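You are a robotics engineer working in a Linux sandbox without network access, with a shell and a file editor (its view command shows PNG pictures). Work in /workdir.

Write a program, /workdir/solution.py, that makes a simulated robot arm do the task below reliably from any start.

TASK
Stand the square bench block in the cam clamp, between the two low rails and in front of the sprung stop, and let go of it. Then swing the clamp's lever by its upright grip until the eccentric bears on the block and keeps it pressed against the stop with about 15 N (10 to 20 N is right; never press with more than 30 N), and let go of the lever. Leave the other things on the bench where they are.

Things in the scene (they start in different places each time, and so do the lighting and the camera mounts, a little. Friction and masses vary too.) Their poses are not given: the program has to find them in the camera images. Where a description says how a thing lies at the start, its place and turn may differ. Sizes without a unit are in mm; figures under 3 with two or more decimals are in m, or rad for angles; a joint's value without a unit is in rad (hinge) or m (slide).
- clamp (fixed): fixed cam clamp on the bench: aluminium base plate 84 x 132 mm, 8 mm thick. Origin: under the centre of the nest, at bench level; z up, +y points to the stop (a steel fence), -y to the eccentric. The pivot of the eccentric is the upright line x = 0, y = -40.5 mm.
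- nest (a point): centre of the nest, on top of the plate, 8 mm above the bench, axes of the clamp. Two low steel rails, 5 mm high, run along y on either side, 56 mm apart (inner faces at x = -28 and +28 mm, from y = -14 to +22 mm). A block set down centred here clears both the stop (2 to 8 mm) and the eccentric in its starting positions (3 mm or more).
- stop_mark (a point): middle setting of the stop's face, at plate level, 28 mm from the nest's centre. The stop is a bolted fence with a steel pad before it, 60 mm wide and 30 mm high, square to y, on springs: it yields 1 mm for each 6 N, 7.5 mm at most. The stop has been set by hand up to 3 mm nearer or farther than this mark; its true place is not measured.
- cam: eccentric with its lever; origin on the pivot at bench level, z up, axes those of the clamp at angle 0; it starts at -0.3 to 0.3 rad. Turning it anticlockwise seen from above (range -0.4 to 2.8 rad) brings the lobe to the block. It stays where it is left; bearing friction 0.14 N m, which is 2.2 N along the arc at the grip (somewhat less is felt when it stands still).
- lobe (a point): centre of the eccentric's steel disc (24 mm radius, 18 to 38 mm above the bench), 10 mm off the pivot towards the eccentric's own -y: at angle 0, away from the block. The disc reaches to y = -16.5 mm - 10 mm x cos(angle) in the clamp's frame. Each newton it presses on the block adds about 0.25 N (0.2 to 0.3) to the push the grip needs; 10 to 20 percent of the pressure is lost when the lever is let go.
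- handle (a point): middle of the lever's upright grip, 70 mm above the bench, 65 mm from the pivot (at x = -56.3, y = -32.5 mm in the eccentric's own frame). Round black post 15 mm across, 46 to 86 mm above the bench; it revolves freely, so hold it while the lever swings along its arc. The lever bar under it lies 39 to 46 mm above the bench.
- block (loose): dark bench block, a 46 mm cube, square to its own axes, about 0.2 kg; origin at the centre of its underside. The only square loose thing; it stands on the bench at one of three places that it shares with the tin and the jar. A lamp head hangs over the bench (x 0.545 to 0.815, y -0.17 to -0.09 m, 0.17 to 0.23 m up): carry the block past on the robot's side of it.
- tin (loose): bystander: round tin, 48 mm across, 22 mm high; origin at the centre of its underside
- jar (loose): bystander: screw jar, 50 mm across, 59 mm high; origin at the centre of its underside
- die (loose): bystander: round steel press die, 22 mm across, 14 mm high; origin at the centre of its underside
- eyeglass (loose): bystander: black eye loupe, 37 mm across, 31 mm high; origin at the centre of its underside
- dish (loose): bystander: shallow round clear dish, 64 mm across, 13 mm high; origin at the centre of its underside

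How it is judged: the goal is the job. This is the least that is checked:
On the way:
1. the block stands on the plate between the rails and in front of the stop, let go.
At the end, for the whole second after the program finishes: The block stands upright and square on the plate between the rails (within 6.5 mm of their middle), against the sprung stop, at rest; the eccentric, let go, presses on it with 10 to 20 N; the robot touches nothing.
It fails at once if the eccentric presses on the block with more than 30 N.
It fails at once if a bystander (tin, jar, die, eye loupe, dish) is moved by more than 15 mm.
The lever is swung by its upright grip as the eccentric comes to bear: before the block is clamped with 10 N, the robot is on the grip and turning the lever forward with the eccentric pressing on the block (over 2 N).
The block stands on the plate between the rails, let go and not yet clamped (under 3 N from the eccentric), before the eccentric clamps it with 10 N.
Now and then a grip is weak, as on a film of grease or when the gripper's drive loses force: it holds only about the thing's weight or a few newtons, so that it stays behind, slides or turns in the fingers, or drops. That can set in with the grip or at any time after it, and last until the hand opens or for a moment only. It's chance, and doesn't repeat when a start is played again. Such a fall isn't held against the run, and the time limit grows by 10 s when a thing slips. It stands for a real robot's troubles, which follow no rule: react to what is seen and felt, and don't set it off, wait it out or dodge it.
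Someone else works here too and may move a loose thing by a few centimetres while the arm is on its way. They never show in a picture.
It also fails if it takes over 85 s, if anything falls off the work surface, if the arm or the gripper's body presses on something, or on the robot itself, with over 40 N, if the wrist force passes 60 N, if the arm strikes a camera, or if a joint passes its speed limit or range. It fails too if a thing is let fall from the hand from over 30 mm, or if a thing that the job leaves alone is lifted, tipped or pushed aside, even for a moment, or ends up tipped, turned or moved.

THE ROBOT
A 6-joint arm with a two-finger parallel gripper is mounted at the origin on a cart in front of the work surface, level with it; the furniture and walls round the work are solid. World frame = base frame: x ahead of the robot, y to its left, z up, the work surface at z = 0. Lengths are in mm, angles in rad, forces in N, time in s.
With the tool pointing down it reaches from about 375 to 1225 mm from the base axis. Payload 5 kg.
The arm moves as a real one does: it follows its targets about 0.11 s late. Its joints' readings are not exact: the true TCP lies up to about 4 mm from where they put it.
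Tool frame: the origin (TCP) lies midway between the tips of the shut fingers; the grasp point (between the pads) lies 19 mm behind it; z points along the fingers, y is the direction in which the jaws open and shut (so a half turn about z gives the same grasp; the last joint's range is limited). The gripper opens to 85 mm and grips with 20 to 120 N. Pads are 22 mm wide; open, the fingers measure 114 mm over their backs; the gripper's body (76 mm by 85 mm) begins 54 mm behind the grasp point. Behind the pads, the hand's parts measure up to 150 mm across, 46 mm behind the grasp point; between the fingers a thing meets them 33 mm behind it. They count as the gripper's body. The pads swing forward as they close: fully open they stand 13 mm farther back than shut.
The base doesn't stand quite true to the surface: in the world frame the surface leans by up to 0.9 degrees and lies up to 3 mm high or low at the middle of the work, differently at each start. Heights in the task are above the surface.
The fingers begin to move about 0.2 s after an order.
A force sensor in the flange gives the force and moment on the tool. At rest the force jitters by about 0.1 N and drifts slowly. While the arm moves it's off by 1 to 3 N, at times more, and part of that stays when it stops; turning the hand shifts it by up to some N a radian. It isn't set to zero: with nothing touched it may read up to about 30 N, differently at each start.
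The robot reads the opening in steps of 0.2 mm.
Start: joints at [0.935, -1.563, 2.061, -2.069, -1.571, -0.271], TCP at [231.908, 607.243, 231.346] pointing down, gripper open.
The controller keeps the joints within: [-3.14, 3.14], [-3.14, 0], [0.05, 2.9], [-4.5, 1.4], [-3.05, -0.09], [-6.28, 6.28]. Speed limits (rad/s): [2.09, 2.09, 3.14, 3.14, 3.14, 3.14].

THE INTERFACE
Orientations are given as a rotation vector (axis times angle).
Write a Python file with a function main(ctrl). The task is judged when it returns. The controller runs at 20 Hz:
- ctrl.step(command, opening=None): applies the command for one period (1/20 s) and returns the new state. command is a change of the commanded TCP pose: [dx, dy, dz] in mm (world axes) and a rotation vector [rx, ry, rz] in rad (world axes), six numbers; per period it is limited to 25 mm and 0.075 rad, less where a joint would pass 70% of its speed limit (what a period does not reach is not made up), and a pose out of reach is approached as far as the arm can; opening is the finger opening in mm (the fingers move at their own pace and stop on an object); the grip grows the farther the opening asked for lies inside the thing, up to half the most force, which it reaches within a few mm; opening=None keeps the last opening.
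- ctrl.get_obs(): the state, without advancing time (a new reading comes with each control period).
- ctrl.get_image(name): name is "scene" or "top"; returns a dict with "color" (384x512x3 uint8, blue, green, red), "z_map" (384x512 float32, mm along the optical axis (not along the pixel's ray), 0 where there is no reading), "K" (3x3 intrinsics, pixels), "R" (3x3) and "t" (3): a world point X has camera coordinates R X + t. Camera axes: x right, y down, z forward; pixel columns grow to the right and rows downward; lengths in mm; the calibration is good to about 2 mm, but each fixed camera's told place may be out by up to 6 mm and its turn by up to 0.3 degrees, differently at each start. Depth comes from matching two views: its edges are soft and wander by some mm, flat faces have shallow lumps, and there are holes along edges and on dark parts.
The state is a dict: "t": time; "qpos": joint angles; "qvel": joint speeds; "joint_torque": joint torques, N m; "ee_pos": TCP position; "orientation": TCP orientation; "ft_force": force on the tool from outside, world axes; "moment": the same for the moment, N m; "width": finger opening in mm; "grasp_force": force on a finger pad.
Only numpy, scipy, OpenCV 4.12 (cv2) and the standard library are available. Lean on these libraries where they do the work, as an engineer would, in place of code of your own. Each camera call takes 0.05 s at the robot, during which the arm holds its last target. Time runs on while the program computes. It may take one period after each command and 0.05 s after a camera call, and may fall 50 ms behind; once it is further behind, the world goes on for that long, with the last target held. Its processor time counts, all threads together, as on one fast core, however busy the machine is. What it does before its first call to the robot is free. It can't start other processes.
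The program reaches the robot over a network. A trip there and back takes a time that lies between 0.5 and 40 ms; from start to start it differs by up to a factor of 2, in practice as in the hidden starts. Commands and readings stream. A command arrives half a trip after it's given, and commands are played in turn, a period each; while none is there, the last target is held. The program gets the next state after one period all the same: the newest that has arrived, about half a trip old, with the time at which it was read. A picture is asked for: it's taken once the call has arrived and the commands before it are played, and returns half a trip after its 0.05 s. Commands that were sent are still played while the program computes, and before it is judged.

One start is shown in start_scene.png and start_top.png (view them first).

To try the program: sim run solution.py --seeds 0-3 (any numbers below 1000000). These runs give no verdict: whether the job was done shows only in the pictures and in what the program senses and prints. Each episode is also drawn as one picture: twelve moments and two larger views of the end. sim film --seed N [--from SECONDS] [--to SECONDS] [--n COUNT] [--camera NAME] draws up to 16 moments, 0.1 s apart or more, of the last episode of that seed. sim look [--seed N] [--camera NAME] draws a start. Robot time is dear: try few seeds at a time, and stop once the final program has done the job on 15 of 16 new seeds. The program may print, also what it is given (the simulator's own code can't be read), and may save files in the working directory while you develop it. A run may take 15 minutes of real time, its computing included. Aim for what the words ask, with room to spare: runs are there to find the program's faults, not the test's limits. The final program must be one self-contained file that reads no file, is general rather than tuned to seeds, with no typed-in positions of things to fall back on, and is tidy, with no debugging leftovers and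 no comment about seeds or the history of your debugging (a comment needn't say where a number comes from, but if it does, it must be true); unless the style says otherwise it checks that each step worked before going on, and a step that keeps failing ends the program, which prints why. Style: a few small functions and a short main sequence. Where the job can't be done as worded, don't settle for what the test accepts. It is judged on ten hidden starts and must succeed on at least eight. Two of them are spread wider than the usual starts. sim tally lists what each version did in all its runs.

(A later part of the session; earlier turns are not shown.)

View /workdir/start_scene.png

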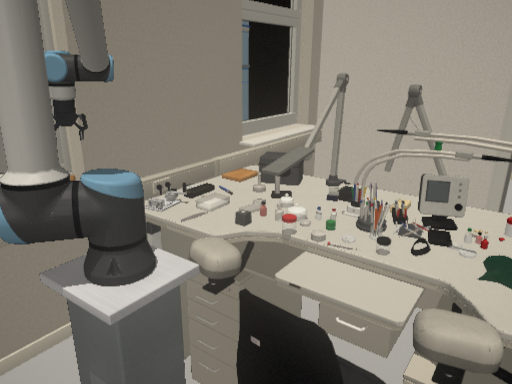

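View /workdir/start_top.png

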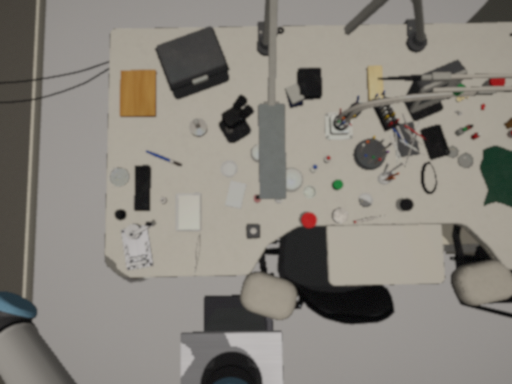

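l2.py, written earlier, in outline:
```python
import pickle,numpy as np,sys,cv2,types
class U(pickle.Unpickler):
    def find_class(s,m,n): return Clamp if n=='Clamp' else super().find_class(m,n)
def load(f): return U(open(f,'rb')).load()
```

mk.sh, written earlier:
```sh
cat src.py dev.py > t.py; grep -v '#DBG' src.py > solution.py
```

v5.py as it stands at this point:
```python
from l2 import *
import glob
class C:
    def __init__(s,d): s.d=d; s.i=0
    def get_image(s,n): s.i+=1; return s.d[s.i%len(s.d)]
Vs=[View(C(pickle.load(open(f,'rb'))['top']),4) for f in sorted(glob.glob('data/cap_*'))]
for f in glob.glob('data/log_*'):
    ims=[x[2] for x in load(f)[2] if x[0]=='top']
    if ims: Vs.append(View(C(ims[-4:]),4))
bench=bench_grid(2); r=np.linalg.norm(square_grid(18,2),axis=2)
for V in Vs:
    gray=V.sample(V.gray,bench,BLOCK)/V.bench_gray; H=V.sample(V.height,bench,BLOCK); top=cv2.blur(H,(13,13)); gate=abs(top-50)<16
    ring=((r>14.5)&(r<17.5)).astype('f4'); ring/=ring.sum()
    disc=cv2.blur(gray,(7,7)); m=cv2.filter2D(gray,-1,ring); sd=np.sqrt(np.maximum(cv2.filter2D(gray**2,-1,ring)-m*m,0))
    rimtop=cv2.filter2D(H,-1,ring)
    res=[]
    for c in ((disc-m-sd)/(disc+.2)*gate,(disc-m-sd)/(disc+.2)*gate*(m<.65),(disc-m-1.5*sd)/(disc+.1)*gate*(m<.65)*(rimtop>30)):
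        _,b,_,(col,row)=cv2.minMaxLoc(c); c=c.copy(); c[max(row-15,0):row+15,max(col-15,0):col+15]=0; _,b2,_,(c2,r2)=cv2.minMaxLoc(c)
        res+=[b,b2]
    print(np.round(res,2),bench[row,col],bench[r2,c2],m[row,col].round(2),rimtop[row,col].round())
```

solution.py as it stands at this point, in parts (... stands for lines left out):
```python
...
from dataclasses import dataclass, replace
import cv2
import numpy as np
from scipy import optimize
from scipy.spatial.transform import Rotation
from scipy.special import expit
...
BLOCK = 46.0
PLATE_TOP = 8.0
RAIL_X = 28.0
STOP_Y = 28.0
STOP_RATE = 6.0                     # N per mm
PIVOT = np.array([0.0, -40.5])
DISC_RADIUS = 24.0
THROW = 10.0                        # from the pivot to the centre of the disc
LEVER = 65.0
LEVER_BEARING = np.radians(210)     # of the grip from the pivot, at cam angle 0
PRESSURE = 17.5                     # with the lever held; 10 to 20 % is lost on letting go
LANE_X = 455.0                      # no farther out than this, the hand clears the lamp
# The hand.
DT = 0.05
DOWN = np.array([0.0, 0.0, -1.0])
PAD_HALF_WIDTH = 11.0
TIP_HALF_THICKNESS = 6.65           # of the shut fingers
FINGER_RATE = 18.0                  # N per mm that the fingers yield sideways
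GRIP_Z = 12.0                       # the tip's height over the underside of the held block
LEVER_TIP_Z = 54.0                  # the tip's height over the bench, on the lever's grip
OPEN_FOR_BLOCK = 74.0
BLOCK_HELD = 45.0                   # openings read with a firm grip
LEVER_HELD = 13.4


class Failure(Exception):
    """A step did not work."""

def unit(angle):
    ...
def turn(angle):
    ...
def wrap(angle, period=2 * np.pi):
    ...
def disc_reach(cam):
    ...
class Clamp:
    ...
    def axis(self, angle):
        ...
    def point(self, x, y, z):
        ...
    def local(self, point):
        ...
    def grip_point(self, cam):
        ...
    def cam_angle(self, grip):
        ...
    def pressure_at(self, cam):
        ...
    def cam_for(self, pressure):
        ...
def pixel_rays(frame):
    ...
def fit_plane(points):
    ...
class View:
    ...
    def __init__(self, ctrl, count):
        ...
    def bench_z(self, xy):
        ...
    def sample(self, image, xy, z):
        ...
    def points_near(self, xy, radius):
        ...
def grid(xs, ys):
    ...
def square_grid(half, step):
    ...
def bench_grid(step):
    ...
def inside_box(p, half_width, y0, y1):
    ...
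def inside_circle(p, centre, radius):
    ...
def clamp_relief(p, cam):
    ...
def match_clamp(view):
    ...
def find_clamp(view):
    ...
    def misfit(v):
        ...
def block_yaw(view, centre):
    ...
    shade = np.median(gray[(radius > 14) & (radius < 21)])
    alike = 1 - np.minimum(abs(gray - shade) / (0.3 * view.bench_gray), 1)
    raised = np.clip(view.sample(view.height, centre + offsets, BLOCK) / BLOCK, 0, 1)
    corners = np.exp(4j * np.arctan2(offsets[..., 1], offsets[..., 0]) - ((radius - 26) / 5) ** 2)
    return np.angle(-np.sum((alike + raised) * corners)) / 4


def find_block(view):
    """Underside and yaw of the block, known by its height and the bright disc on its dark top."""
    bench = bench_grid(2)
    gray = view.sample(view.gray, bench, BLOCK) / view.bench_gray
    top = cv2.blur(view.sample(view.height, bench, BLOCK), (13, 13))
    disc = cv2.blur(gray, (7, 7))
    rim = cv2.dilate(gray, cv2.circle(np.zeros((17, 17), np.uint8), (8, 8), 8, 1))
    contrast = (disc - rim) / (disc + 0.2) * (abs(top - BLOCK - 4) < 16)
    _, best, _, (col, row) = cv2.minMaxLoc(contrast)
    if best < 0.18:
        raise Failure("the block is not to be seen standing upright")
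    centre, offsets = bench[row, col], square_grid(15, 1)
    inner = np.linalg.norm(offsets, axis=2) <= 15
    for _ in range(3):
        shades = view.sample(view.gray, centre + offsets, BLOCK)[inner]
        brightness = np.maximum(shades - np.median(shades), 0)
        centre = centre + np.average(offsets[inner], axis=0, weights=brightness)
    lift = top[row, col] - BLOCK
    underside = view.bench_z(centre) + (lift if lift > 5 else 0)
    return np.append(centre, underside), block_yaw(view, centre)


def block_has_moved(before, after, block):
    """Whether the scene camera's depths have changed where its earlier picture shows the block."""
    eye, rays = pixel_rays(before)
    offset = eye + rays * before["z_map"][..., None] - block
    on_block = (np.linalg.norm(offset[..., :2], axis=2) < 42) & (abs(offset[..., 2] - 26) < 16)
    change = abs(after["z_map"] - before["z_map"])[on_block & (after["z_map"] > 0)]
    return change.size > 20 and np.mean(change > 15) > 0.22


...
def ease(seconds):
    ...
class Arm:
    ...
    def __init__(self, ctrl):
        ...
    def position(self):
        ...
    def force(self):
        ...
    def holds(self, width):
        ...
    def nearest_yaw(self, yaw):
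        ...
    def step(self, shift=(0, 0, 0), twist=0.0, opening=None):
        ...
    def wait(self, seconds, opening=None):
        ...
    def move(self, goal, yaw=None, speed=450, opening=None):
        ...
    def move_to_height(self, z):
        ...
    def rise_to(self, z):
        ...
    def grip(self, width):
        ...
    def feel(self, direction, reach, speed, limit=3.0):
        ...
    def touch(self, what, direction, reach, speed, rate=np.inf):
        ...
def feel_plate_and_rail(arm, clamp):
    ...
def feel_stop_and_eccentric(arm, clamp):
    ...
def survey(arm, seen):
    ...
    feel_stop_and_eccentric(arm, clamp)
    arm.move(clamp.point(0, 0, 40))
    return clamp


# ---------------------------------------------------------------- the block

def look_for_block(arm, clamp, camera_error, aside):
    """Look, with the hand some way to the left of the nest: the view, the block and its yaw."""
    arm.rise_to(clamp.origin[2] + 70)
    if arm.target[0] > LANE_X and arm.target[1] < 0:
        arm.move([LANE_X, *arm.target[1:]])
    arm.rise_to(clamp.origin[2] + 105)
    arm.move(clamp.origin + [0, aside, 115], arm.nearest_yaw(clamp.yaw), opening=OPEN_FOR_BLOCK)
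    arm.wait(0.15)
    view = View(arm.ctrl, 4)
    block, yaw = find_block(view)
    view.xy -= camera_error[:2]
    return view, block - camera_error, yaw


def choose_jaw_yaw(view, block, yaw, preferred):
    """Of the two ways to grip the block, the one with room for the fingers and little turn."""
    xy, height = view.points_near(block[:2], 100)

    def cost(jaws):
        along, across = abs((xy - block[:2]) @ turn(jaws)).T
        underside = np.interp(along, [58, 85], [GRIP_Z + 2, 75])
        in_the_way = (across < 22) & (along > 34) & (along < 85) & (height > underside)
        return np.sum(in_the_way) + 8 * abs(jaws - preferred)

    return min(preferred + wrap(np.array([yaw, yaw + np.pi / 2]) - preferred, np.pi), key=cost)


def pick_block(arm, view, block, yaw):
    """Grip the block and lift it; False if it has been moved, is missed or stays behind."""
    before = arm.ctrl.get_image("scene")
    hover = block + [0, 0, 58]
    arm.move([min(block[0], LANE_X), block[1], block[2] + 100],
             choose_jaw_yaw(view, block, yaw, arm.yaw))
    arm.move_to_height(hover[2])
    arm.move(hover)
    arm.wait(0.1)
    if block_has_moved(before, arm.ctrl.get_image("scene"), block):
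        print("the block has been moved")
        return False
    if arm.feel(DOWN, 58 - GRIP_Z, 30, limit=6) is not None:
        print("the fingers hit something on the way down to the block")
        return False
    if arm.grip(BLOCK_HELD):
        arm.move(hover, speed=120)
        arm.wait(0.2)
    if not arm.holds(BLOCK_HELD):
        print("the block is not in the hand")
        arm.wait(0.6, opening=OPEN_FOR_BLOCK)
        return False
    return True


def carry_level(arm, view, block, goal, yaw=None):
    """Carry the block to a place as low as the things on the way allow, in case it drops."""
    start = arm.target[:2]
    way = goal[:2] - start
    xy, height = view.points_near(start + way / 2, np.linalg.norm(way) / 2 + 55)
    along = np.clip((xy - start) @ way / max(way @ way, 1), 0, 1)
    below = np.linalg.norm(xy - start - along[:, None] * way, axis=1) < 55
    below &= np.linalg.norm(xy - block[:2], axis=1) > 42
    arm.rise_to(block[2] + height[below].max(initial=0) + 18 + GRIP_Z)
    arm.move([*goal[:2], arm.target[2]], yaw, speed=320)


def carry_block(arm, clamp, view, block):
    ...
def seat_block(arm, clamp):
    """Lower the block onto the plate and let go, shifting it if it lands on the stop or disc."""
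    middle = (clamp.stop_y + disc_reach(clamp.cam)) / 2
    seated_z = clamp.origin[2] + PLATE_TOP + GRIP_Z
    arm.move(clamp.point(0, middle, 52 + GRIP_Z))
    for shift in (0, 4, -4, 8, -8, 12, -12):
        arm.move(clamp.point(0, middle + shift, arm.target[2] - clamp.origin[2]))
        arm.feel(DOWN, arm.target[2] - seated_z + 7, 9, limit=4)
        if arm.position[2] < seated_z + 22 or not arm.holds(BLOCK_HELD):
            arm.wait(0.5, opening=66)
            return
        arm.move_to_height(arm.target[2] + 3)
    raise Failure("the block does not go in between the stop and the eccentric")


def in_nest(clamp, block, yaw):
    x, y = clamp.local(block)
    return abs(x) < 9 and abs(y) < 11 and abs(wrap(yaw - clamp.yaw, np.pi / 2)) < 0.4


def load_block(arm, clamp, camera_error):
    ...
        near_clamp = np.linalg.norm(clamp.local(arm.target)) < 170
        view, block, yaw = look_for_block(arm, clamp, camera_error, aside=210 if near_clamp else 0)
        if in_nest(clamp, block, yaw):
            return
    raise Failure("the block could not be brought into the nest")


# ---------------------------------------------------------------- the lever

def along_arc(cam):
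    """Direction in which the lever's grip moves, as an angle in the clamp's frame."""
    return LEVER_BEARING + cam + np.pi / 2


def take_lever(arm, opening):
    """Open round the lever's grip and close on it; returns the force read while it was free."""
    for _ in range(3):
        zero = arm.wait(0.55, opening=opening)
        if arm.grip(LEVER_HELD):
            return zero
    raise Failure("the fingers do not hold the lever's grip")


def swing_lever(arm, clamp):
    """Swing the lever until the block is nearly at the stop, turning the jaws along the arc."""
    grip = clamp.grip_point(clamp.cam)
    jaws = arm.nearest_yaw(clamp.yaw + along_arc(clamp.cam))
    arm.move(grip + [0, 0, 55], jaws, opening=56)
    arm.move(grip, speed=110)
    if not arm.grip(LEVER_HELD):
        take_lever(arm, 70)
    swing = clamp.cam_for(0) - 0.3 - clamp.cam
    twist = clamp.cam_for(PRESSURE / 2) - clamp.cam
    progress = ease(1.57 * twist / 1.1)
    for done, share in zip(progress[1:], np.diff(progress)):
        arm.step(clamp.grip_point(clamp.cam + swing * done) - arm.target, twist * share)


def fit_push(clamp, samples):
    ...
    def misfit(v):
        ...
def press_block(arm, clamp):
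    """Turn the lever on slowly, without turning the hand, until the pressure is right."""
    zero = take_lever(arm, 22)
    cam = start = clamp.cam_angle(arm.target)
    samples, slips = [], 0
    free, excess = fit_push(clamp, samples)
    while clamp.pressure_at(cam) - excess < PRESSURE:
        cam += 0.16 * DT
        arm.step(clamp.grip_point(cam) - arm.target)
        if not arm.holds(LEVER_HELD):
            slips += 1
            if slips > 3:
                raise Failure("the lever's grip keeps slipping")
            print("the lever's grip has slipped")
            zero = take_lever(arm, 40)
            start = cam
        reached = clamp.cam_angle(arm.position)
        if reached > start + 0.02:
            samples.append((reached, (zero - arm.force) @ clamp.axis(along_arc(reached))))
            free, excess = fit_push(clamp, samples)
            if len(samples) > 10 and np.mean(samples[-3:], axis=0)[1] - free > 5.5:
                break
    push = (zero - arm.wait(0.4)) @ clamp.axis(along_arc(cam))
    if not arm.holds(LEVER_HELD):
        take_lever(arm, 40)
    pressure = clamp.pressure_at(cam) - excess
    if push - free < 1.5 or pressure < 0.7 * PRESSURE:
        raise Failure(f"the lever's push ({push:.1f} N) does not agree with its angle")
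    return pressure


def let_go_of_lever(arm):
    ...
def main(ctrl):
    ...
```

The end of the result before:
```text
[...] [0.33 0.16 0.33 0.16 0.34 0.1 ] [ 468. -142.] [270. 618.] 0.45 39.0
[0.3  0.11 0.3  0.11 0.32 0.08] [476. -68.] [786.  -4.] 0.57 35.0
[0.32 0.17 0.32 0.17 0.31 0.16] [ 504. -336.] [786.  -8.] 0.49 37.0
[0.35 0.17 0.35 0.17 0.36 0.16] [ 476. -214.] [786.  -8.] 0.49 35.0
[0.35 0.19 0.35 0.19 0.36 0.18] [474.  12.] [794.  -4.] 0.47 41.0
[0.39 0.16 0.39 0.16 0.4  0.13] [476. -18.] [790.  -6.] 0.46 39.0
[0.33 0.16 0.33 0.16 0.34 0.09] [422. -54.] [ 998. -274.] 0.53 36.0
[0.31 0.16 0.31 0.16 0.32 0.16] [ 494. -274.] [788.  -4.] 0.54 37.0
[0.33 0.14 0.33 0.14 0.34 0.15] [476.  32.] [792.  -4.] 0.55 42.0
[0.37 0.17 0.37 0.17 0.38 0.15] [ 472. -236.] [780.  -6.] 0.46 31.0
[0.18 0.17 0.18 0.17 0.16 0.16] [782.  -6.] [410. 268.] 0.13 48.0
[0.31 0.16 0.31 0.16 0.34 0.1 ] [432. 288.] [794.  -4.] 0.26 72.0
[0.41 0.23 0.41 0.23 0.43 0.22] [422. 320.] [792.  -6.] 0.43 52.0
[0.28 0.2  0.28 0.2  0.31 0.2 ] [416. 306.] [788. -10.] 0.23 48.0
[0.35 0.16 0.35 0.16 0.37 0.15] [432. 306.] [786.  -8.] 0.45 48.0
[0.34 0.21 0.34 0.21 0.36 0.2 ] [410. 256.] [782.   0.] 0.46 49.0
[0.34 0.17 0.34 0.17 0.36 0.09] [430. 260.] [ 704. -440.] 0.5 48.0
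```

```bash
cd /workdir; python3 - <<'E'
s=open('src.py').read()
a=s.index('    top = cv2.blur(view.sample(view.height'); b=s.index('    _, best, _, (col, row)')
s=s[:a]+'''    height = view.sample(view.height, bench, BLOCK)
    top = ring_mean(height, 0, 14)
    block_like = (abs(top - BLOCK - 4) < 15) & (ring_mean(height, 38, 44) < 0.5 * top)
    disc, rim = ring_mean(gray, 0, 7), ring_mean(gray, 14, 17)
    unevenness = np.sqrt(np.maximum(ring_mean(gray ** 2, 14, 17) - rim ** 2, 0))
    contrast = (disc - rim - unevenness) / (disc + 0.2) * block_like
'''+s[b:]
s=s.replace('if best < 0.18','if best < 0.15')
s=s.replace('''def find_block(view):''','''def ring_mean(image, inner, outer):
    """The mean over a ring round each point of an image with 2 mm pixels."""
    radius = np.linalg.norm(square_grid(outer + outer % 2, 2), axis=2)
    ring = (radius >= inner) & (radius <= outer)
    return cv2.filter2D(image, -1, ring / ring.sum())


def find_block(view):''')
a=s.index('def look_for_block'); b=s.index('def choose_jaw_yaw')
s=s[:a]+'''def look(arm, clamp, aside):
    """Take a view with the hand over the nest, or some way to the left of it."""
    arm.rise_to(clamp.origin[2] + 70)
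    if arm.target[0] > LANE_X and arm.target[1] < 0:
        arm.move([LANE_X, *arm.target[1:]])
    arm.rise_to(clamp.origin[2] + 105)
    arm.move(clamp.origin + [0, aside, 115], arm.nearest_yaw(clamp.yaw), opening=OPEN_FOR_BLOCK)
    arm.wait(0.15)
    return View(arm.ctrl, 4)


'''+s[b:]
a=s.index('def in_nest'); b=s.index('# ---------------------------------------------------------------- the lever')
s=s[:a]+'''def block_in_nest(view, nest):
    """Whether the camera shows a top at the block's height all over the middle of the nest."""
    _, height = view.points_near(nest[:2], 16)
    mark('nest',len(height),np.percentile(height,[5,20,50,80,95])) #DBG
    return len(height) > 20 and np.mean(abs(height - PLATE_TOP - BLOCK) < 12) > 0.7


def load_block(arm, clamp, camera_error):
    """Fetch the block until the camera shows it standing in the nest."""
    view = look(arm, clamp, aside=0)
    for _ in range(4):
        block, yaw = find_block(view)
        block -= camera_error
        mark('block',block,yaw) #DBG
        view.xy -= camera_error[:2]
        if not pick_block(arm, view, block, yaw):
            view = look(arm, clamp, aside=0 if np.linalg.norm(clamp.local(block)) > 200 else 210)
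            continue
        if carry_block(arm, clamp, view, block):
            seat_block(arm, clamp)
        view = look(arm, clamp, aside=210)
        if block_in_nest(view, clamp.origin + camera_error):
            return
    raise Failure("the block could not be brought into the nest")


'''+s[b:]
s=s.replace('''    if arm.grip(BLOCK_HELD):
        mark(''','''    if arm.grip(BLOCK_HELD) and arm.state["grasp_force"] < 25:
        print("the grip on the block feels weak")
        arm.wait(0.55, opening=62)
        arm.grip(BLOCK_HELD)
    if arm.holds(BLOCK_HELD):
        mark(''')
open('src.py','w').write(s)
E
cat > v5.py <<'E'
from l2 import *
import l2,glob
l2.mark=lambda *a: print(*[np.round(x,2) for x in a[1:]],end=' ')
class C:
    def __init__(s,d): s.d=d; s.i=0
    def get_image(s,n): s.i+=1; return s.d[s.i%len(s.d)]
for f in sorted(glob.glob('data/cap_*')): print(find_block(View(C(pickle.load(open(f,'rb'))['top']),4))[0].round())
for f in glob.glob('data/log_*'):
    ims=[x[2] for x in load(f)[2] if x[0]=='top']
    if ims:
        print(find_block(View(C(ims[6:10]),4))[0].round())
        V=View(C(ims[-4:]),4); print(block_in_nest(V,find_clamp(View(C(ims[:6]),6)).origin)); print(find_block(V)[0].round())
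E
python3 v5.py
```

```text
0.38 0.03 46.59 [ 455. -328.   -4.]
0.35 0.07 42.74 [ 489. -258.    6.]
0.34 0.05 43.44 [ 491. -174.    6.]
0.38 0.07 40.27 [422. -21.   1.]
0.38 0.07 41.02 [ 470. -264.    4.]
0.39 0.06 41.75 [ 466. -268.   -5.]
0.35 0.1 43.32 [ 470. -142.   -3.]
0.31 0.04 41.57 [476. -67.  -1.]
0.33 0.07 41.95 [ 504. -337.   -4.]
0.35 0.14 43.13 [ 477. -213.    6.]
0.37 0.01 46.64 [474.  12.  -6.]
0.4 0.16 43.76 [476. -19.   2.]
0.33 0.09 43.15 [423. -55.   5.]
0.32 0.07 44.79 [ 493. -274.   -3.]
0.33 0.05 46.23 [476.  33.   5.]
0.37 0.1 43.69 [ 472. -236.   -5.]
0.37 0.12 43.07 [ 472. -236.   -5.]
82 [43.55 47.42 49.46 50.91 51.81] True
0.2 0.06 49.21 [411. 271.  -5.]
0.33 0.05 44.54 [ 491. -174.    6.]
35 [41.31 48.87 50.73 51.39 52.51] True
0.05 0.0 45.39 
Traceback (most recent call last):
  File "/workdir/v5.py", line 12, in <module>
    V=View(C(ims[-4:]),4); print(block_in_nest(V,find_clamp(View(C(ims[:6]),6)).origin)); print(find_block(V)[0].round())
                                                                                                ~~~~~~~~~~^^^
  File "<string>", line 254, in find_block
l2.Failure: the block is not to be seen standing upright
```

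```bash
cd /workdir; sed -i 's/    height = view.sample(view.height, bench, BLOCK)$/    height = np.minimum(view.sample(view.height, bench, BLOCK), 70)/; s/(ring_mean(height, 38, 44) < 0.5 \* top)/(ring_mean(height, 38, 44) < 0.6 * top)/' src.py; sh mk.sh; python3 v5.py 2>&1 | tail -22; sed -i 's/^KEEP=True/KEEP=False/' dev.py; sh mk.sh; sim run t.py --seeds 4,7-13 | grep -v -e 'the plate \[' -e 'the rail \[' -e 'the stop \[' -e 'the eccentric \[' -e ' press ' -e drawn -e printed
```

```text
0.39 0.19 41.75 [ 466. -268.   -5.]
0.35 0.11 43.32 [ 470. -142.   -3.]
0.31 0.08 41.57 [476. -67.  -1.]
0.33 0.11 41.95 [ 504. -337.   -4.]
0.35 0.14 43.13 [ 477. -213.    6.]
0.37 0.21 46.64 [474.  12.  -6.]
0.4 0.16 43.76 [476. -19.   2.]
0.33 0.1 43.15 [423. -55.   5.]
0.32 0.08 44.79 [ 493. -274.   -3.]
0.33 0.15 46.23 [476.  33.   5.]
0.37 0.17 43.69 [ 472. -236.   -5.]
0.37 0.17 43.07 [ 472. -236.   -5.]
82 [43.55 47.42 49.46 50.91 51.81] True
0.2 0.18 49.21 [411. 271.  -5.]
0.33 0.14 44.54 [ 491. -174.    6.]
35 [41.31 48.87 50.73 51.39 52.51] True
0.14 0.09 38.83 Traceback (most recent call last):
  File "/workdir/v5.py", line 12, in <module>
    V=View(C(ims[-4:]),4); print(block_in_nest(V,find_clamp(View(C(ims[:6]),6)).origin)); print(find_block(V)[0].round())
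                                                                                                ~~~~~~~~~~^^^
  File "<string>", line 254, in find_block
l2.Failure: the block is not to be seen standing upright
seed 4: ran (60.28 s, 0.08 s of it while the program computed)
  peaks (forces smoothed over 0.04 s; joint_speed as a share of its limit): {'wrist_N': 24.6, 'joint_speed': 0.5}
    14.5 survey [ 5.58 -3.6  10.71] askew 0.02 cam 0.26 stop 27.22
    16.2 contrast 0.37 0.18 42.01
    16.2 block [ 477.96 -239.92    5.98] -0.44
    16.3 jaws [10.54  2.02]
    19.0 scene 172 0.01
    22.0 grip 45.07 60.72
    22.9 carry 46.0
    23.5 carry 78.16
    the block has dropped
    27.4 nest 81 [3.93 5.2  6.38 8.06 8.38]
    27.4 contrast 0.37 0.18 43.19
    27.4 block [ 466.51 -231.64    5.96] 0.04
    27.5 jaws [10.78  1.78]
    30.8 scene 154 0.03
    33.8 grip 45.07 60.26
    34.7 carry 46.0
    35.2 carry 79.64
    44.1 seat 0 -0.26 45.07
    46.7 nest 81 [44.93 48.16 49.76 51.42 52.47]
    49.8 lever 13.32
    57.6 end [2.27 0.24 2.36] push 6.27 by push 16.01 pressure 17.91
    clamped, with about 17.9 N before the lever was let go
    data/log_4198_13688.pkl
seed 7: ran (49.05 s, 0.08 s of it while the program computed)
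  peaks (forces smoothed over 0.04 s; joint_speed as a share of its limit): {'wrist_N': 44.9, 'joint_speed': 0.48}
    16.4 survey [ 1.91 -1.32  0.6 ] askew -0.06 cam 0.24 stop 30.07
    18.1 contrast 0.39 0.13 42.78
    18.1 block [478.4 -19.9   3.1] -0.31
    18.2 jaws [10.91  1.65]
    20.1 scene 131 0.07
    23.2 grip 45.07 60.08
    24.0 carry 46.0
    24.3 carry 46.0
    32.3 seat 0 0.12 45.07
    35.0 nest 79 [42.67 47.18 50.96 52.08 53.43]
    38.1 lever 13.32
    46.3 end [2.51 0.23 2.45] push 6.1 by push 14.38 pressure 17.78
    clamped, with about 17.8 N before the lever was let go
    data/log_3973_13647.pkl
seed 8: ran (58.11 s)
  peaks (forces smoothed over 0.04 s; joint_speed as a share of its limit): {'wrist_N': 29.93, 'joint_speed': 0.49}; upsets: ['block was moved 16 mm at 20.5 s']
    17.6 survey [ 3.28 -3.74 -3.66] askew 0.04 cam -0.19 stop 27.32
    19.3 contrast 0.35 0.17 43.17
    19.3 block [ 479.96 -216.99    2.08] -0.21
    19.4 jaws [9.54 3.02]
    21.9 scene 147 0.59
    the block has been moved
    24.9 contrast 0.34 0.13 42.44
    24.9 block [ 489.19 -203.62    2.06] -0.05
    25.0 jaws [10.77  1.8 ]
    27.6 scene 158 0.01
    30.7 grip 45.73 58.31
    31.5 carry 46.0
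    32.0 carry 49.34
    40.7 seat 0 -0.17 45.51
    43.4 nest 78 [45.5  51.48 53.67 55.22 56.53]
    47.0 lever 13.32
    55.4 end [2.74 0.23 2.11] push 6.63 by push 15.56 pressure 17.69
    clamped, with about 17.7 N before the lever was let go
    data/log_3883_13870.pkl
seed 9: ran (54.13 s, 0.22 s of it while the program computed)
  peaks (forces smoothed over 0.04 s; joint_speed as a share of its limit): {'wrist_N': 21.96, 'joint_speed': 0.6}; upsets: ['block was moved 22 mm at 19.2 s']
    16.8 survey [-5.86 -2.36  7.24] askew -0.01 cam -0.22 stop 30.13
    18.6 contrast 0.36 0.2 46.48
    18.6 block [468.51   9.73   1.55] 0.72
    18.7 jaws [8.1  4.46]
    20.4 scene 99 0.82
    the block has been moved
    22.4 contrast 0.37 0.2 45.46
    22.4 block [449.27  -1.02   1.81] 0.74
    22.5 jaws [7.99 4.58]
    24.1 scene 106 0.1
    27.1 grip 45.07 59.81
    28.2 carry 55.0
    35.9 seat 0 0.27 45.07
    38.6 nest 77 [47.84 51.42 54.01 55.59 57.46]
    42.2 lever 13.32
    51.4 end [1.98 0.25 4.5 ] push 6.44 by push 17.84 pressure 17.88
    clamped, with about 17.9 N before the lever was let go
    data/log_3938_13928.pkl
seed 10: ran (51.11 s, 0.11 s of it while the program computed)
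  peaks (forces smoothed over 0.04 s; joint_speed as a share of its limit): {'wrist_N': 18.32, 'joint_speed': 0.48}
    15.7 survey [ 1.71 -7.44  3.46] askew 0.03 cam -0.01 stop 25.78
    17.3 contrast 0.32 0.09 46.19
    17.3 block [ 4.9498e+02 -2.8187e+02  4.1000e-01] 0.28
    17.4 jaws [9.14 3.42]
    20.4 scene 147 0.01
    23.5 grip 45.07 60.63
    24.3 carry 46.0
    25.1 carry 81.09
    34.5 seat 0 -2.95 45.07
    37.1 nest 78 [45.26 48.59 51.98 54.22 55.72]
    40.5 lever 13.32
    48.4 end [2.24 0.23 1.55] push 6.3 by push 16.25 pressure 17.82
    clamped, with about 17.8 N before the lever was let go
    data/log_4090_14015.pkl
seed 11: ran (51.08 s, 0.08 s of it while the program computed)
  peaks (forces smoothed over 0.04 s; joint_speed as a share of its limit): {'wrist_N': 20.71, 'joint_speed': 0.57}
    17.4 survey [9.55 0.1  1.69] askew 0.01 cam 0.36 stop 30.68
    19.1 contrast 0.34 0.11 43.22
    19.1 block [ 479.46 -141.84   -1.42] 0.56
    19.2 jaws [6.39 6.18]
    21.6 scene 113 0.01
    24.6 grip 45.07 60.15
    25.5 carry 46.0
    26.1 carry 77.43
    34.5 seat 0 0.06 45.07
    37.1 nest 85 [42.05 48.7  52.31 54.93 55.85]
    40.2 lever 13.32
    48.4 end [2.33 0.22 1.79] push 6.02 by push 14.75 pressure 17.68
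    clamped, with about 17.7 N before the lever was let go
    data/log_3751_13617.pkl
seed 12: ran (51.24 s, 0.12 s of it while the program computed)
  peaks (forces smoothed over 0.04 s; joint_speed as a share of its limit): {'wrist_N': 23.92, 'joint_speed': 0.49}
    16.4 survey [ 0.1  -6.54  7.66] askew -0.06 cam 0.24 stop 26.21
    18.1 contrast 0.39 0.17 41.21
    18.1 block [ 466.44 -274.24    2.15] -0.29
    18.2 jaws [11.38  1.19]
    21.1 scene 165 0.04
    the grip on the block feels weak
    25.8 grip 45.51 10.67
    26.6 carry 46.0
    26.8 carry 46.0
    35.0 seat 0 11.3 44.4
    37.6 nest 66 [41.54 46.64 52.33 54.97 56.26]
    40.7 lever 13.32
    48.5 end [2.18 0.25 4.03] push 6.33 by push 16.62 pressure 17.91
    clamped, with about 17.9 N before the lever was let go
    data/log_3730_13965.pkl
seed 13: ran (49.73 s, 0.11 s of it while the program computed)
  peaks (forces smoothed over 0.04 s; joint_speed as a share of its limit): {'wrist_N': 25.7, 'joint_speed': 0.44}; upsets: ['block was moved 32 mm at 2.1 s']
    17.7 survey [-1.46 -5.2  -1.37] askew -0.0 cam 0.32 stop 30.67
    19.4 contrast 0.34 0.14 44.92
    19.4 block [457.26   0.87   3.61] -0.46
    19.5 jaws [9.63 2.94]
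    21.2 scene 139 0.01
    24.2 grip 45.07 59.79
    25.1 carry 46.0
    25.2 carry 46.0
    33.0 seat 0 0.4 45.07
    35.7 nest 82 [42.38 47.04 50.91 53.13 54.55]
    38.8 lever 13.32
    47.0 end [2.69 0.26 2.31] push 7.06 by push 17.51 pressure 17.58
    clamped, with about 17.6 N before the lever was let go
    data/log_4179_13760.pkl
8 run
```

```bash
cd /workdir; cat > l5.py <<'E'
from l2 import *
np.set_printoptions(linewidth=220,suppress=True,precision=1)
for f in sys.argv[1:]:
    rows,marks,ims=load(f)
    F=np.array([r['ft_force'] for r in rows]); n=np.linalg.norm(F-np.median(F,0),axis=1); print(f)
    last=0
    for m in marks:
        if m[0]>last and n[last:m[0]].max()>17: i=last+n[last:m[0]].argmax(); print('  ',m[1],round(rows[i]['t'],1),(F[i]-np.median(F,0)),n[i-3:i+4],rows[i]['width'])
        last=m[0]
E
python3 l5.py data/log_3973_13647.pkl data/log_3883_13870.pkl data/log_4179_13760.pkl data/log_4198_13688.pkl data/log_3730_13965.pkl
python3 - <<'E'
import sys; sys.argv=['x']
from l2 import *
for f,t0,t1 in (('data/log_3730_13965.pkl',23,36),('data/log_4198_13688.pkl',21.6,25.5)):
  rows,marks,_=load(f)
  for r in rows[::4]:
    if t0<r['t']<t1: print(round(r['t'],1),r['ee_pos'].round(),round(r['width'],1),round(r['grasp_force'],1),r['ft_force'].round(1))
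E
python3 l2.py 2>/dev/null; sim film --seed 12 --from 25 --to 49 --n 12 --camera top
```

```text
data/log_3973_13647.pkl
   the plate 7.3 [-9.2 -2.2 20.7] [ 0.7  5.3 17.2 22.8  9.2  4.2  2.9] 0.0
   the rail 10.0 [ 2.5 20.  -5.5] [ 0.5  8.6 16.5 20.9 13.7  8.7  6.7] -0.0
   grip 22.9 [-5.9  0.5 23.2] [ 3.2  2.7 13.9 24.   8.5  8.3  8.3] 45.066
   seat 32.0 [-3.7 -1.6 23.5] [ 1.8  1.5 14.5 23.8 23.5  4.3  2.4] 45.066
   press 40.4 [-25.4  -7.6  35.4] [43.9 44.2 44.2 44.2 44.1 41.   1.5] 13.32
data/log_3883_13870.pkl
   the plate 8.6 [-14.3  -4.5  29.7] [ 1.1 17.8 28.8 33.3 15.2  6.9  5.8] 0.0
   the rail 11.4 [-0.7 18.  -3.2] [ 1.3  5.4 13.6 18.3 10.6  6.1  4.3] -0.0
   grip 30.3 [-3.   3.5 18.3] [ 3.8  3.6  6.1 18.8 14.2  9.7  9.5] 46.176
   seat 40.4 [-3.1 -0.7 19.2] [ 2.  10.2 18.2 19.5  3.2  1.4  0.8] 45.510000000000005
data/log_4179_13760.pkl
   the plate 8.0 [-12.3  -2.8  25.6] [ 0.6 13.  24.4 28.5 12.1  5.8  4.7] 0.0
   the rail 10.9 [ 4.8 22.9 -9. ] [ 0.9 11.1 20.4 25.1 15.8  9.6  7.4] -0.0
   grip 23.9 [-6.7  2.5 26. ] [ 0.8  2.8 16.  26.9  9.1  9.2  8.8] 45.066
   seat 32.7 [-3.4 -0.6 20.8] [ 2.2 12.8 20.7 21.1  3.7  1.3  1. ] 45.066
data/log_4198_13688.pkl
   the plate 5.9 [-10.8  -3.   22.7] [ 0.6 12.7 24.2 25.4 10.6  5.4  4.5] 0.0
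   the rail 8.6 [  7.7  21.5 -14.3] [ 1.7 13.  24.1 26.9 15.7  9.6  7.3] -0.0
   grip 21.7 [-3.7  4.5 17.7] [ 1.   1.9  0.9 18.7  9.3  7.1  7.1] 45.510000000000005
data/log_3730_13965.pkl
   grip 25.4 [-4.6  5.5 17.7] [ 0.5  0.6  0.6 19.1  8.9  6.9  6.8] 45.510000000000005
   seat 34.7 [-5.2 -1.4 25. ] [ 2.2  1.4 15.8 25.6 21.6  3.4  2.2] 44.4
23.2 [ 466. -274.   14.] 72.6 0.0 [ 5.  17.  -3.7]
23.4 [ 466. -274.   14.] 53.9 0.0 [ 5.  17.3 -3.5]
23.6 [ 466. -274.   14.] 50.6 0.0 [ 5.3 17.2 -3.5]
23.8 [ 467. -274.   14.] 45.7 23.5 [ 0.5 21.3 13.3]
24.0 [ 467. -275.   14.] 45.1 63.8 [ 5.7 17.5  0.3]
24.2 [ 467. -274.   14.] 45.5 14.9 [ 5.9 16.5 -3.3]
24.4 [ 467. -274.   14.] 46.8 0.0 [ 5.9 17.4 -4. ]
24.6 [ 466. -274.   14.] 61.9 0.0 [ 5.7 17.3 -4.4]
24.8 [ 466. -274.   14.] 61.9 0.0 [ 5.8 17.4 -4.4]
25.0 [ 466. -274.   14.] 54.6 0.0 [ 5.7 17.5 -4.4]
25.2 [ 466. -274.   14.] 51.7 0.0 [ 5.7 17.4 -4.2]
25.4 [ 466. -274.   14.] 46.6 0.0 [ 5.6 17.3 -4.4]
25.6 [ 467. -274.   14.] 45.1 60.6 [ 4.6 19.1  2.6]
25.8 [ 467. -274.   14.] 45.5 10.7 [ 5.6 16.9 -3.3]
26.0 [ 466. -274.   15.] 45.5 9.7 [ 5.2 17.5 -5.7]
26.2 [ 466. -274.   30.] 44.4 67.9 [ 6.8 17.5 -6.5]
26.4 [ 466. -274.   51.] 44.4 67.9 [ 4.7 17.9 -6.4]
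26.6 [ 466. -274.   60.] 44.4 67.9 [ 6.  17.3 -6.7]
26.8 [ 465. -274.   60.] 44.4 67.9 [ 7.1 17.7 -7.2]
27.0 [ 456. -274.   60.] 44.4 67.9 [ 5.5 17.2 -6.9]
27.2 [ 454. -264.   60.] 44.4 67.9 [ 6.3 17.1 -6.3]
27.4 [ 450. -239.   60.] 44.4 67.9 [ 6.1 17.  -6.8]
27.6 [ 445. -199.   60.] 44.4 67.9 [ 5.  16.3 -7.1]
27.8 [ 438. -148.   60.] 44.4 67.9 [ 4.4 18.4 -6.4]
28.0 [430. -90.  60.] 44.4 67.9 [ 4.7 16.2 -4.7]
28.2 [422. -28.  60.] 44.4 67.9 [ 5.7 17.6 -6.9]
28.4 [414.  33.  60.] 44.4 67.9 [ 5.1 17.1 -6.2]
28.6 [406.  89.  60.] 44.4 67.9 [ 5.1 16.5 -5.8]
28.8 [400. 136.  60.] 44.4 67.9 [ 5.8 18.2 -6. ]
29.0 [395. 170.  60.] 44.4 67.9 [ 5.2 18.  -6.4]
29.2 [392. 190.  60.] 44.4 67.9 [ 4.7 17.  -6.5]
29.4 [391. 194.  64.] 44.4 67.9 [ 5.4 17.6 -7.3]
29.6 [392. 195.  77.] 44.4 67.9 [ 4.8 17.3 -6.4]
29.8 [397. 216.  78.] 44.4 67.9 [ 4.8 16.  -7.1]
30.0 [409. 258.  78.] 44.4 67.9 [ 5.6 15.9 -6.3]
30.2 [419. 299.  78.] 44.4 67.9 [ 5.3 18.9 -7.2]
30.4 [423. 315.  77.] 44.4 67.9 [ 5.5 17.4 -5.6]
30.6 [423. 316.  64.] 44.4 67.9 [ 4.6 16.9 -7.6]
30.8 [423. 316.  62.] 44.4 67.9 [ 5.1 17.7 -5.9]
31.0 [423. 316.  62.] 44.4 67.9 [ 4.9 17.8 -6. ]
31.2 [423. 316.  60.] 44.4 67.9 [ 5.5 17.8 -6.4]
31.4 [423. 316.  59.] 44.4 67.9 [ 5.3 17.3 -5.8]
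31.6 [423. 316.  57.] 44.4 67.9 [ 4.6 17.4 -6.4]
31.8 [423. 316.  55.] 44.4 67.9 [ 5.4 17.3 -6.2]
32.0 [423. 316.  53.] 44.4 67.9 [ 5.2 17.2 -5.8]
32.2 [423. 316.  51.] 44.4 67.9 [ 5.6 17.7 -6. ]
32.4 [423. 316.  50.] 44.4 67.9 [ 5.4 16.9 -6.2]
32.6 [423. 316.  48.] 44.4 67.9 [ 5.7 17.9 -6.7]
32.8 [423. 316.  46.] 44.4 67.9 [ 5.1 17.4 -6.4]
33.0 [423. 316.  44.] 44.4 67.9 [ 4.9 17.8 -6.5]
33.2 [423. 316.  42.] 44.4 67.9 [ 5.6 17.2 -6.4]
33.4 [423. 316.  41.] 44.4 67.9 [ 5.2 17.5 -6.8]
33.6 [423. 316.  39.] 44.4 67.9 [ 5.5 17.5 -6.7]
33.8 [423. 316.  37.] 44.4 67.9 [ 6.1 17.4 -6.2]
34.0 [423. 316.  35.] 44.4 67.9 [ 5.5 17.6 -6. ]
34.2 [423. 316.  33.] 44.4 67.9 [ 5.3 17.9 -6.4]
34.4 [423. 316.  32.] 44.4 67.9 [ 5.  17.6 -6.1]
34.6 [423. 316.  30.] 44.4 68.6 [ 4.3 17.4 -3. ]
34.8 [424. 316.  30.] 44.4 68.7 [ 7.  17.6 -1.1]
35.0 [424. 316.  30.] 44.4 68.5 [ 6.4 17.4 -2.4]
35.2 [424. 316.  30.] 44.4 68.5 [ 6.4 17.6 -2.6]
35.4 [424. 316.  30.] 59.9 0.0 [ 5.4 17.  -4. ]
35.6 [424. 316.  30.] 65.9 0.0 [ 5.5 17.4 -3.9]
35.8 [423. 316.  38.] 65.9 0.0 [ 4.6 16.  -5.8]
36.0 [424. 316.  63.] 65.9 0.0 [ 5.6 17.7 -3.8]
21.7 [ 478. -240.   18.] 45.5 18.8 [-17.7   6.8  13.3]
21.9 [ 478. -240.   18.] 45.1 60.7 [-14.3   3.8   2.5]
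22.1 [ 478. -240.   18.] 45.1 60.7 [-14.3   3.7   2.6]
22.3 [ 478. -240.   21.] 45.1 61.4 [-13.2   2.9  -8.4]
22.5 [ 478. -240.   39.] 45.1 61.4 [-14.    3.4  -7.4]
22.7 [ 478. -240.   58.] 45.1 61.4 [-12.9   2.5  -6.7]
22.9 [ 478. -240.   64.] 45.5 18.4 [-13.2   2.4  -6.4]
23.1 [ 474. -240.   64.] 30.2 0.0 [-12.4   2.5  -4.6]
23.3 [ 457. -240.   64.] 30.0 0.0 [-13.8   3.1  -4.6]
23.5 [ 455. -240.   79.] 30.0 0.0 [-13.4   2.3  -5. ]
23.7 [ 455. -240.   95.] 30.0 0.0 [-14.2   1.9  -4.1]
23.9 [ 453. -228.   96.] 30.0 0.0 [-13.1   1.9  -3.6]
24.1 [ 446. -198.   96.] 30.0 0.0 [-12.6   2.3  -3.8]
24.3 [ 437. -153.   96.] 30.0 0.0 [-13.8   1.4  -4.2]
24.5 [426. -97.  96.] 30.0 0.0 [-12.3   2.3  -5.3]
24.7 [413. -35.  96.] 30.0 0.0 [-13.4   3.7  -5.5]
24.9 [400.  24.  96.] 30.0 0.0 [-14.4   1.8  -4.1]
25.1 [389.  77.  96.] 30.0 0.0 [-13.3   1.8  -4.8]
25.3 [381. 117.  96.] 30.0 0.0 [-14.    3.7  -5.1]
25.5 [376. 139.  96.] 30.0 0.0 [-14.7   2.7  -5. ]
picture: /workdir/pics/part_0_12.png
```

```bash
cd /workdir; python3 - <<'E'
s=open('src.py').read()
def rep(a,b):
    global s
    assert s.count(a)==1,a
    s=s.replace(a,b)
rep('< 0.6 * top','< 0.5 * top'); rep('best < 0.15','best < 0.18'); rep('> 15) > 0.22','> 15) > 0.27')
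rep('seated_z + 22','seated_z + 25')
a=s.index('def pick_block'); b=s.index('def carry_level')
s=s[:a]+'''def reach_for_block(arm, view, block, yaw, wary):
    """Bring the open fingers round the block; False if it has been moved or they hit something."""
    before = arm.ctrl.get_image("scene")
    arm.move([min(block[0], LANE_X), block[1], block[2] + 100],
             choose_jaw_yaw(view, block, yaw, arm.yaw))
    arm.move_to_height(block[2] + HOVER_Z)
    arm.move(block + [0, 0, HOVER_Z])
    arm.wait(0.1)
    if wary and block_has_moved(before, arm.ctrl.get_image("scene"), block):
        print("the block has been moved")
        return False
    if arm.feel(DOWN, HOVER_Z - GRIP_Z, 30, limit=6) is not None:
        print("the fingers hit something on the way down to the block")
        return False
    return True


def lift_block(arm, block, wary):
    """Grip the block and lift it; False, with the hand open again, if it is not held well."""
    if arm.grip(BLOCK_HELD):
        mark('grip',arm.state['width'],arm.state['grasp_force']) #DBG
        arm.move(block + [0, 0, HOVER_Z], speed=120)
        arm.wait(0.2)
        mark('lifted',arm.state['width'],arm.state['grasp_force']) #DBG
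    if not arm.holds(BLOCK_HELD):
        print("the block is not in the hand")
    elif wary and arm.state["width"] < BLOCK_HELD - 0.45:   # the fingers give when held at the tips
        print("the block has slid in the fingers")
        arm.feel(DOWN, HOVER_Z - GRIP_Z, 9, limit=4)
    else:
        return True
    arm.wait(0.6, opening=OPEN_FOR_BLOCK)
    return False


'''+s[b:]
rep('''OPEN_FOR_BLOCK = 74.0
''','''HOVER_Z = 58.0                      # the same, with the open fingers clear above the block
OPEN_FOR_BLOCK = 74.0
''')
s=s.replace('''LEVER_TIP_Z = 54.0                  # the tip's height over the bench, on the lever's grip
HOVER_Z = 58.0                      # the same, with the open fingers clear above the block
''','''HOVER_Z = 58.0                      # the same, with the open fingers clear above the block
LEVER_TIP_Z = 54.0                  # the tip's height over the bench, on the lever's grip
''')
rep('''    for _ in range(4):
        block, yaw''','''    for attempt in range(4):
        wary = attempt < 2          # later on, a mere suspicion no longer ends an attempt
        block, yaw''')
rep('''        if not pick_block(arm, view, block, yaw):''','''        if not (reach_for_block(arm, view, block, yaw, wary) and lift_block(arm, block, wary)):''')
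rep('''def take_lever(arm, opening):
    """Open round the lever's grip and close on it; returns the force read while it was free."""
    for _ in range(3):
        zero = arm.wait(0.55, opening=opening)
''','''def follow_arc(arm, clamp, cam, zero, twist=0.0):
    """One period's move to a cam angle, the arc giving way to forces upward and along the lever."""
    force = arm.force - zero
    outward = clamp.axis(LEVER_BEARING + cam)
    clamp.origin = clamp.origin + 0.02 * (force @ outward) * outward + [0, 0, 0.006 * force[2]]
    arm.step(clamp.grip_point(cam) - arm.target, twist)


def take_lever(arm, opening):
    """Open round the lever's grip and close on it; returns the force read while it was free."""
    for _ in range(3):
        zero = arm.wait(0.5, opening=opening)
''')
rep('''    if not arm.grip(LEVER_HELD):
        take_lever(arm, 70)
''','''    zero = take_lever(arm, 56)
''')
rep('''        arm.step(clamp.grip_point(clamp.cam + swing * done) - arm.target, twist * share)''','''        follow_arc(arm, clamp, clamp.cam + swing * done, zero, twist * share)''')
rep('''        arm.step(clamp.grip_point(cam) - arm.target)
        if not''','''        follow_arc(arm, clamp, cam, zero)
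        if not''')
rep("mark('press',clamp,zero)","mark('press',replace(clamp),zero)")
open('src.py','w').write(s)
E
sh mk.sh;  sim run t.py --seeds 7,14-16 | tee out.txt | grep -v -e 'the plate \[' -e 'the rail \[' -e 'the stop \[' -e 'the eccentric \[' -e ' press ' -e drawn -e printed
cat > l6.py <<'E'
from l2 import *
out=[]
for f in sys.argv[1:]:
    rows,marks,ims=load(f); m={k[1]:k for k in marks}; c=m['press'][2]; z=m['press'][3]
    F=np.array([r['ft_force'] for r in rows]);P=np.array([r['ee_pos'] for r in rows]); i=m['lever'][0]; j=m['end'][0]+10
    a=np.array([c.cam_angle(p) for p in P[i:j]]); dF=z-F[i:j]; t=np.arange(j-i)*.05
    ft=np.array([d@c.axis(along_arc(x)) for d,x in zip(dF,a)]); fr=np.array([d@c.axis(along_arc(x)-np.pi/2) for d,x in zip(dF,a)])
    fr_,g,e=m['end'][2]
    out.append(plot([(t,ft,(0,0,255)),(t,fr,(255,0,0)),(t,dF[:,2],(200,0,200)),(t,fr_+g*np.maximum(c.pressure_at(a)-e,0),(0,150,0))],(0,9),(-16,16),f))
cv2.imwrite('a.png',np.vstack([np.hstack(out[:2]),np.hstack(out[2:4])]))
E
python3 l6.py $(grep -o 'data/log.*pkl' out.txt)
```

View /workdir/a.png

```text
seed 7: ran (48.9 s, 0.08 s of it while the program computed)
  peaks (forces smoothed over 0.04 s; joint_speed as a share of its limit): {'wrist_N': 19.18, 'joint_speed': 0.48}
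    16.4 survey [ 1.91 -1.32  0.6 ] askew -0.06 cam 0.24 stop 30.07
    18.1 contrast 0.39 0.13 42.78
    18.1 block [478.4 -19.9   3.1] -0.31
    18.2 jaws [10.91  1.65]
    20.1 scene 131 0.07
    23.2 grip 45.07 60.08
    24.0 lifted 44.84 66.93
    24.0 carry 46.0
    24.3 carry 46.0
    31.9 seat 0 3.55 44.84
    34.5 nest 82 [43.68 48.79 51.09 52.86 53.92]
    38.1 lever 13.32
    46.2 end [2.24 0.23 1.19] push 6.06 by push 15.3 pressure 17.7
    clamped, with about 17.7 N before the lever was let go
    data/log_3973_13647.pkl
seed 14: ran (53.91 s, 0.07 s of it while the program computed)
  peaks (forces smoothed over 0.04 s; joint_speed as a share of its limit): {'wrist_N': 24.71, 'joint_speed': 0.48}
    18.2 survey [ 4.24 -7.49 -1.8 ] askew -0.02 cam 0.0 stop 28.19
    19.9 contrast 0.37 0.06 40.66
    19.9 block [ 474.53 -271.05    2.4 ] 0.08
    20.0 jaws [11.57  1.  ]
    22.8 scene 173 0.03
    25.9 grip 45.73 58.12
    26.7 lifted 45.51 60.0
    26.7 carry 46.0
    27.4 carry 83.06
    36.4 seat 0 0.45 45.51
    39.1 nest 84 [45.14 47.97 51.29 53.65 54.83]
    43.0 lever 13.32
    51.2 end [2.21 0.23 2.67] push 6.02 by push 15.24 pressure 17.62
    clamped, with about 17.6 N before the lever was let go
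    data/log_3724_13642.pkl
seed 15: ran (50.44 s, 0.18 s of it while the program computed)
  peaks (forces smoothed over 0.04 s; joint_speed as a share of its limit): {'wrist_N': 22.79, 'joint_speed': 0.48}
    17.2 survey [ 1.58 -6.99 -0.57] askew -0.04 cam -0.02 stop 25.7
    18.9 contrast 0.31 0.06 41.96
    18.9 block [477.58 -74.35  -1.94] 0.02
    19.0 jaws [10.82  1.75]
    21.2 scene 145 0.03
    24.2 grip 45.07 59.8
    25.1 lifted 45.07 61.37
    25.1 carry 46.0
    25.4 carry 46.0
    33.4 seat 0 3.14 44.84
    36.0 nest 76 [44.26 48.73 52.19 54.62 55.53]
    39.9 lever 13.32
    47.7 end [2.34 0.25 1.64] push 6.62 by push 17.1 pressure 17.69
    clamped, with about 17.7 N before the lever was let go
    data/log_3820_13617.pkl
seed 16: ran (60.15 s, 0.11 s of it while the program computed)
  peaks (forces smoothed over 0.04 s; joint_speed as a share of its limit): {'wrist_N': 25.64, 'joint_speed': 0.49}; upsets: ['block was moved 20 mm at 18.9 s']
    15.7 survey [4.4  1.19 2.5 ] askew -0.04 cam -0.29 stop 25.04
    17.4 contrast 0.32 0.13 42.84
    17.4 block [ 540.27 -332.79    8.57] -0.78
    17.4 jaws [9.7  5.87]
    20.8 scene 117 0.62
    the block has been moved
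    24.5 contrast 0.32 0.16 42.27
    24.5 block [ 559.99 -336.78    8.55] 0.77
    24.6 jaws [ 5.99 35.58]
    28.0 scene 119 0.05
    31.1 grip 45.07 60.45
    31.9 lifted 45.07 60.9
    32.0 carry 49.59
    33.0 carry 78.08
    42.2 seat 0 2.2 45.07
    44.8 nest 75 [45.52 49.78 52.33 54.5  55.39]
    49.0 lever 13.32
    57.5 end [2.38 0.22 3.62] push 6.11 by push 14.95 pressure 17.73
    clamped, with about 17.7 N before the lever was let go
    data/log_3828_13998.pkl
4 run
```

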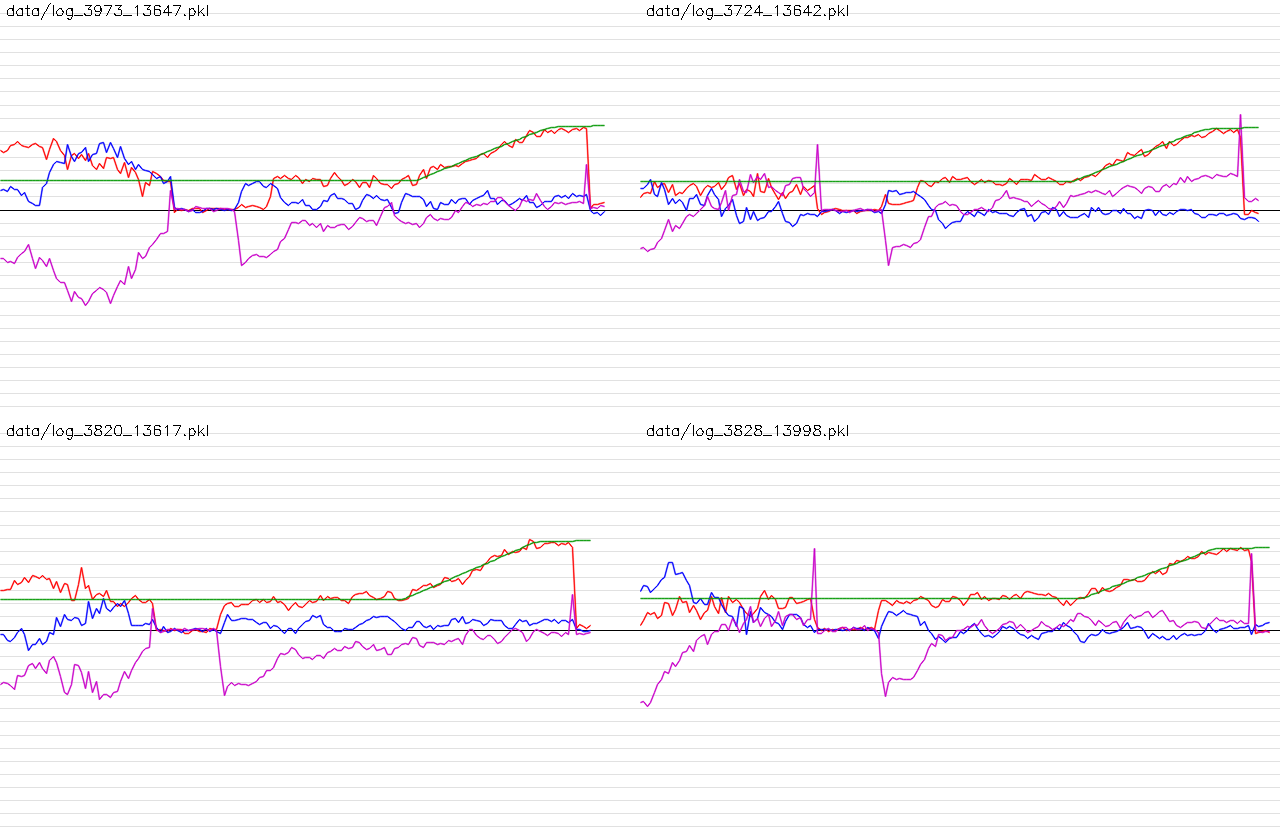

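```bash
cd /workdir; cat > v6.py <<'E'
from l2 import *
import glob
from scipy import ndimage
class C:
    def __init__(s,d): s.d=d; s.i=0
    def get_image(s,n): s.i+=1; return s.d[s.i%len(s.d)]
for f in sorted(glob.glob('data/cap_*')):
    V=View(C(pickle.load(open(f,'rb'))['top']),6)
    m=ndimage.binary_opening((V.height>14)&V.on_bench,np.ones((7,7))); L,n=ndimage.label(m); o=[]
    for i in range(1,n+1):
        c=V.xy[L==i].mean(0)
        if 380<c[0]<580 and -400<c[1]<90 and (L==i).sum()>110: o.append((int(c[1]),int(c[0]),int(np.median(V.height[L==i]))))
    print(sorted(o))
E
python3 v6.py; sim film --seed 16 --from 27 --to 34 --n 4 --camera scene
```

```text
[(-329, 455, 41), (-188, 499, 51), (-47, 421, 21)]
[(-349, 518, 21), (-258, 493, 40), (-15, 468, 50)]
[(-326, 549, 50), (-176, 492, 38)]
[(-333, 522, 21), (-221, 490, 50), (-19, 422, 36)]
[(-262, 472, 37), (-166, 494, 22), (21, 428, 51)]
[(-348, 519, 48), (-271, 473, 41), (-49, 423, 19)]
[(-322, 484, 19), (-145, 470, 38), (-42, 412, 50)]
[(-314, 511, 49), (-202, 498, 20), (-67, 477, 35)]
[(-336, 504, 36), (-1, 455, 50)]
[(-343, 472, 53), (-210, 480, 39), (-39, 412, 21)]
[(-356, 531, 53), (11, 473, 39)]
[(-322, 510, 20), (-237, 513, 51), (-20, 475, 39)]
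[(-355, 468, 53), (-225, 515, 20), (-56, 424, 37)]
[(-274, 498, 40), (-184, 502, 19), (15, 458, 51)]
[(-350, 524, 50), (29, 476, 39)]
[(-322, 512, 20), (-236, 476, 41), (33, 446, 50)]
picture: /workdir/pics/part_1_16.png
```

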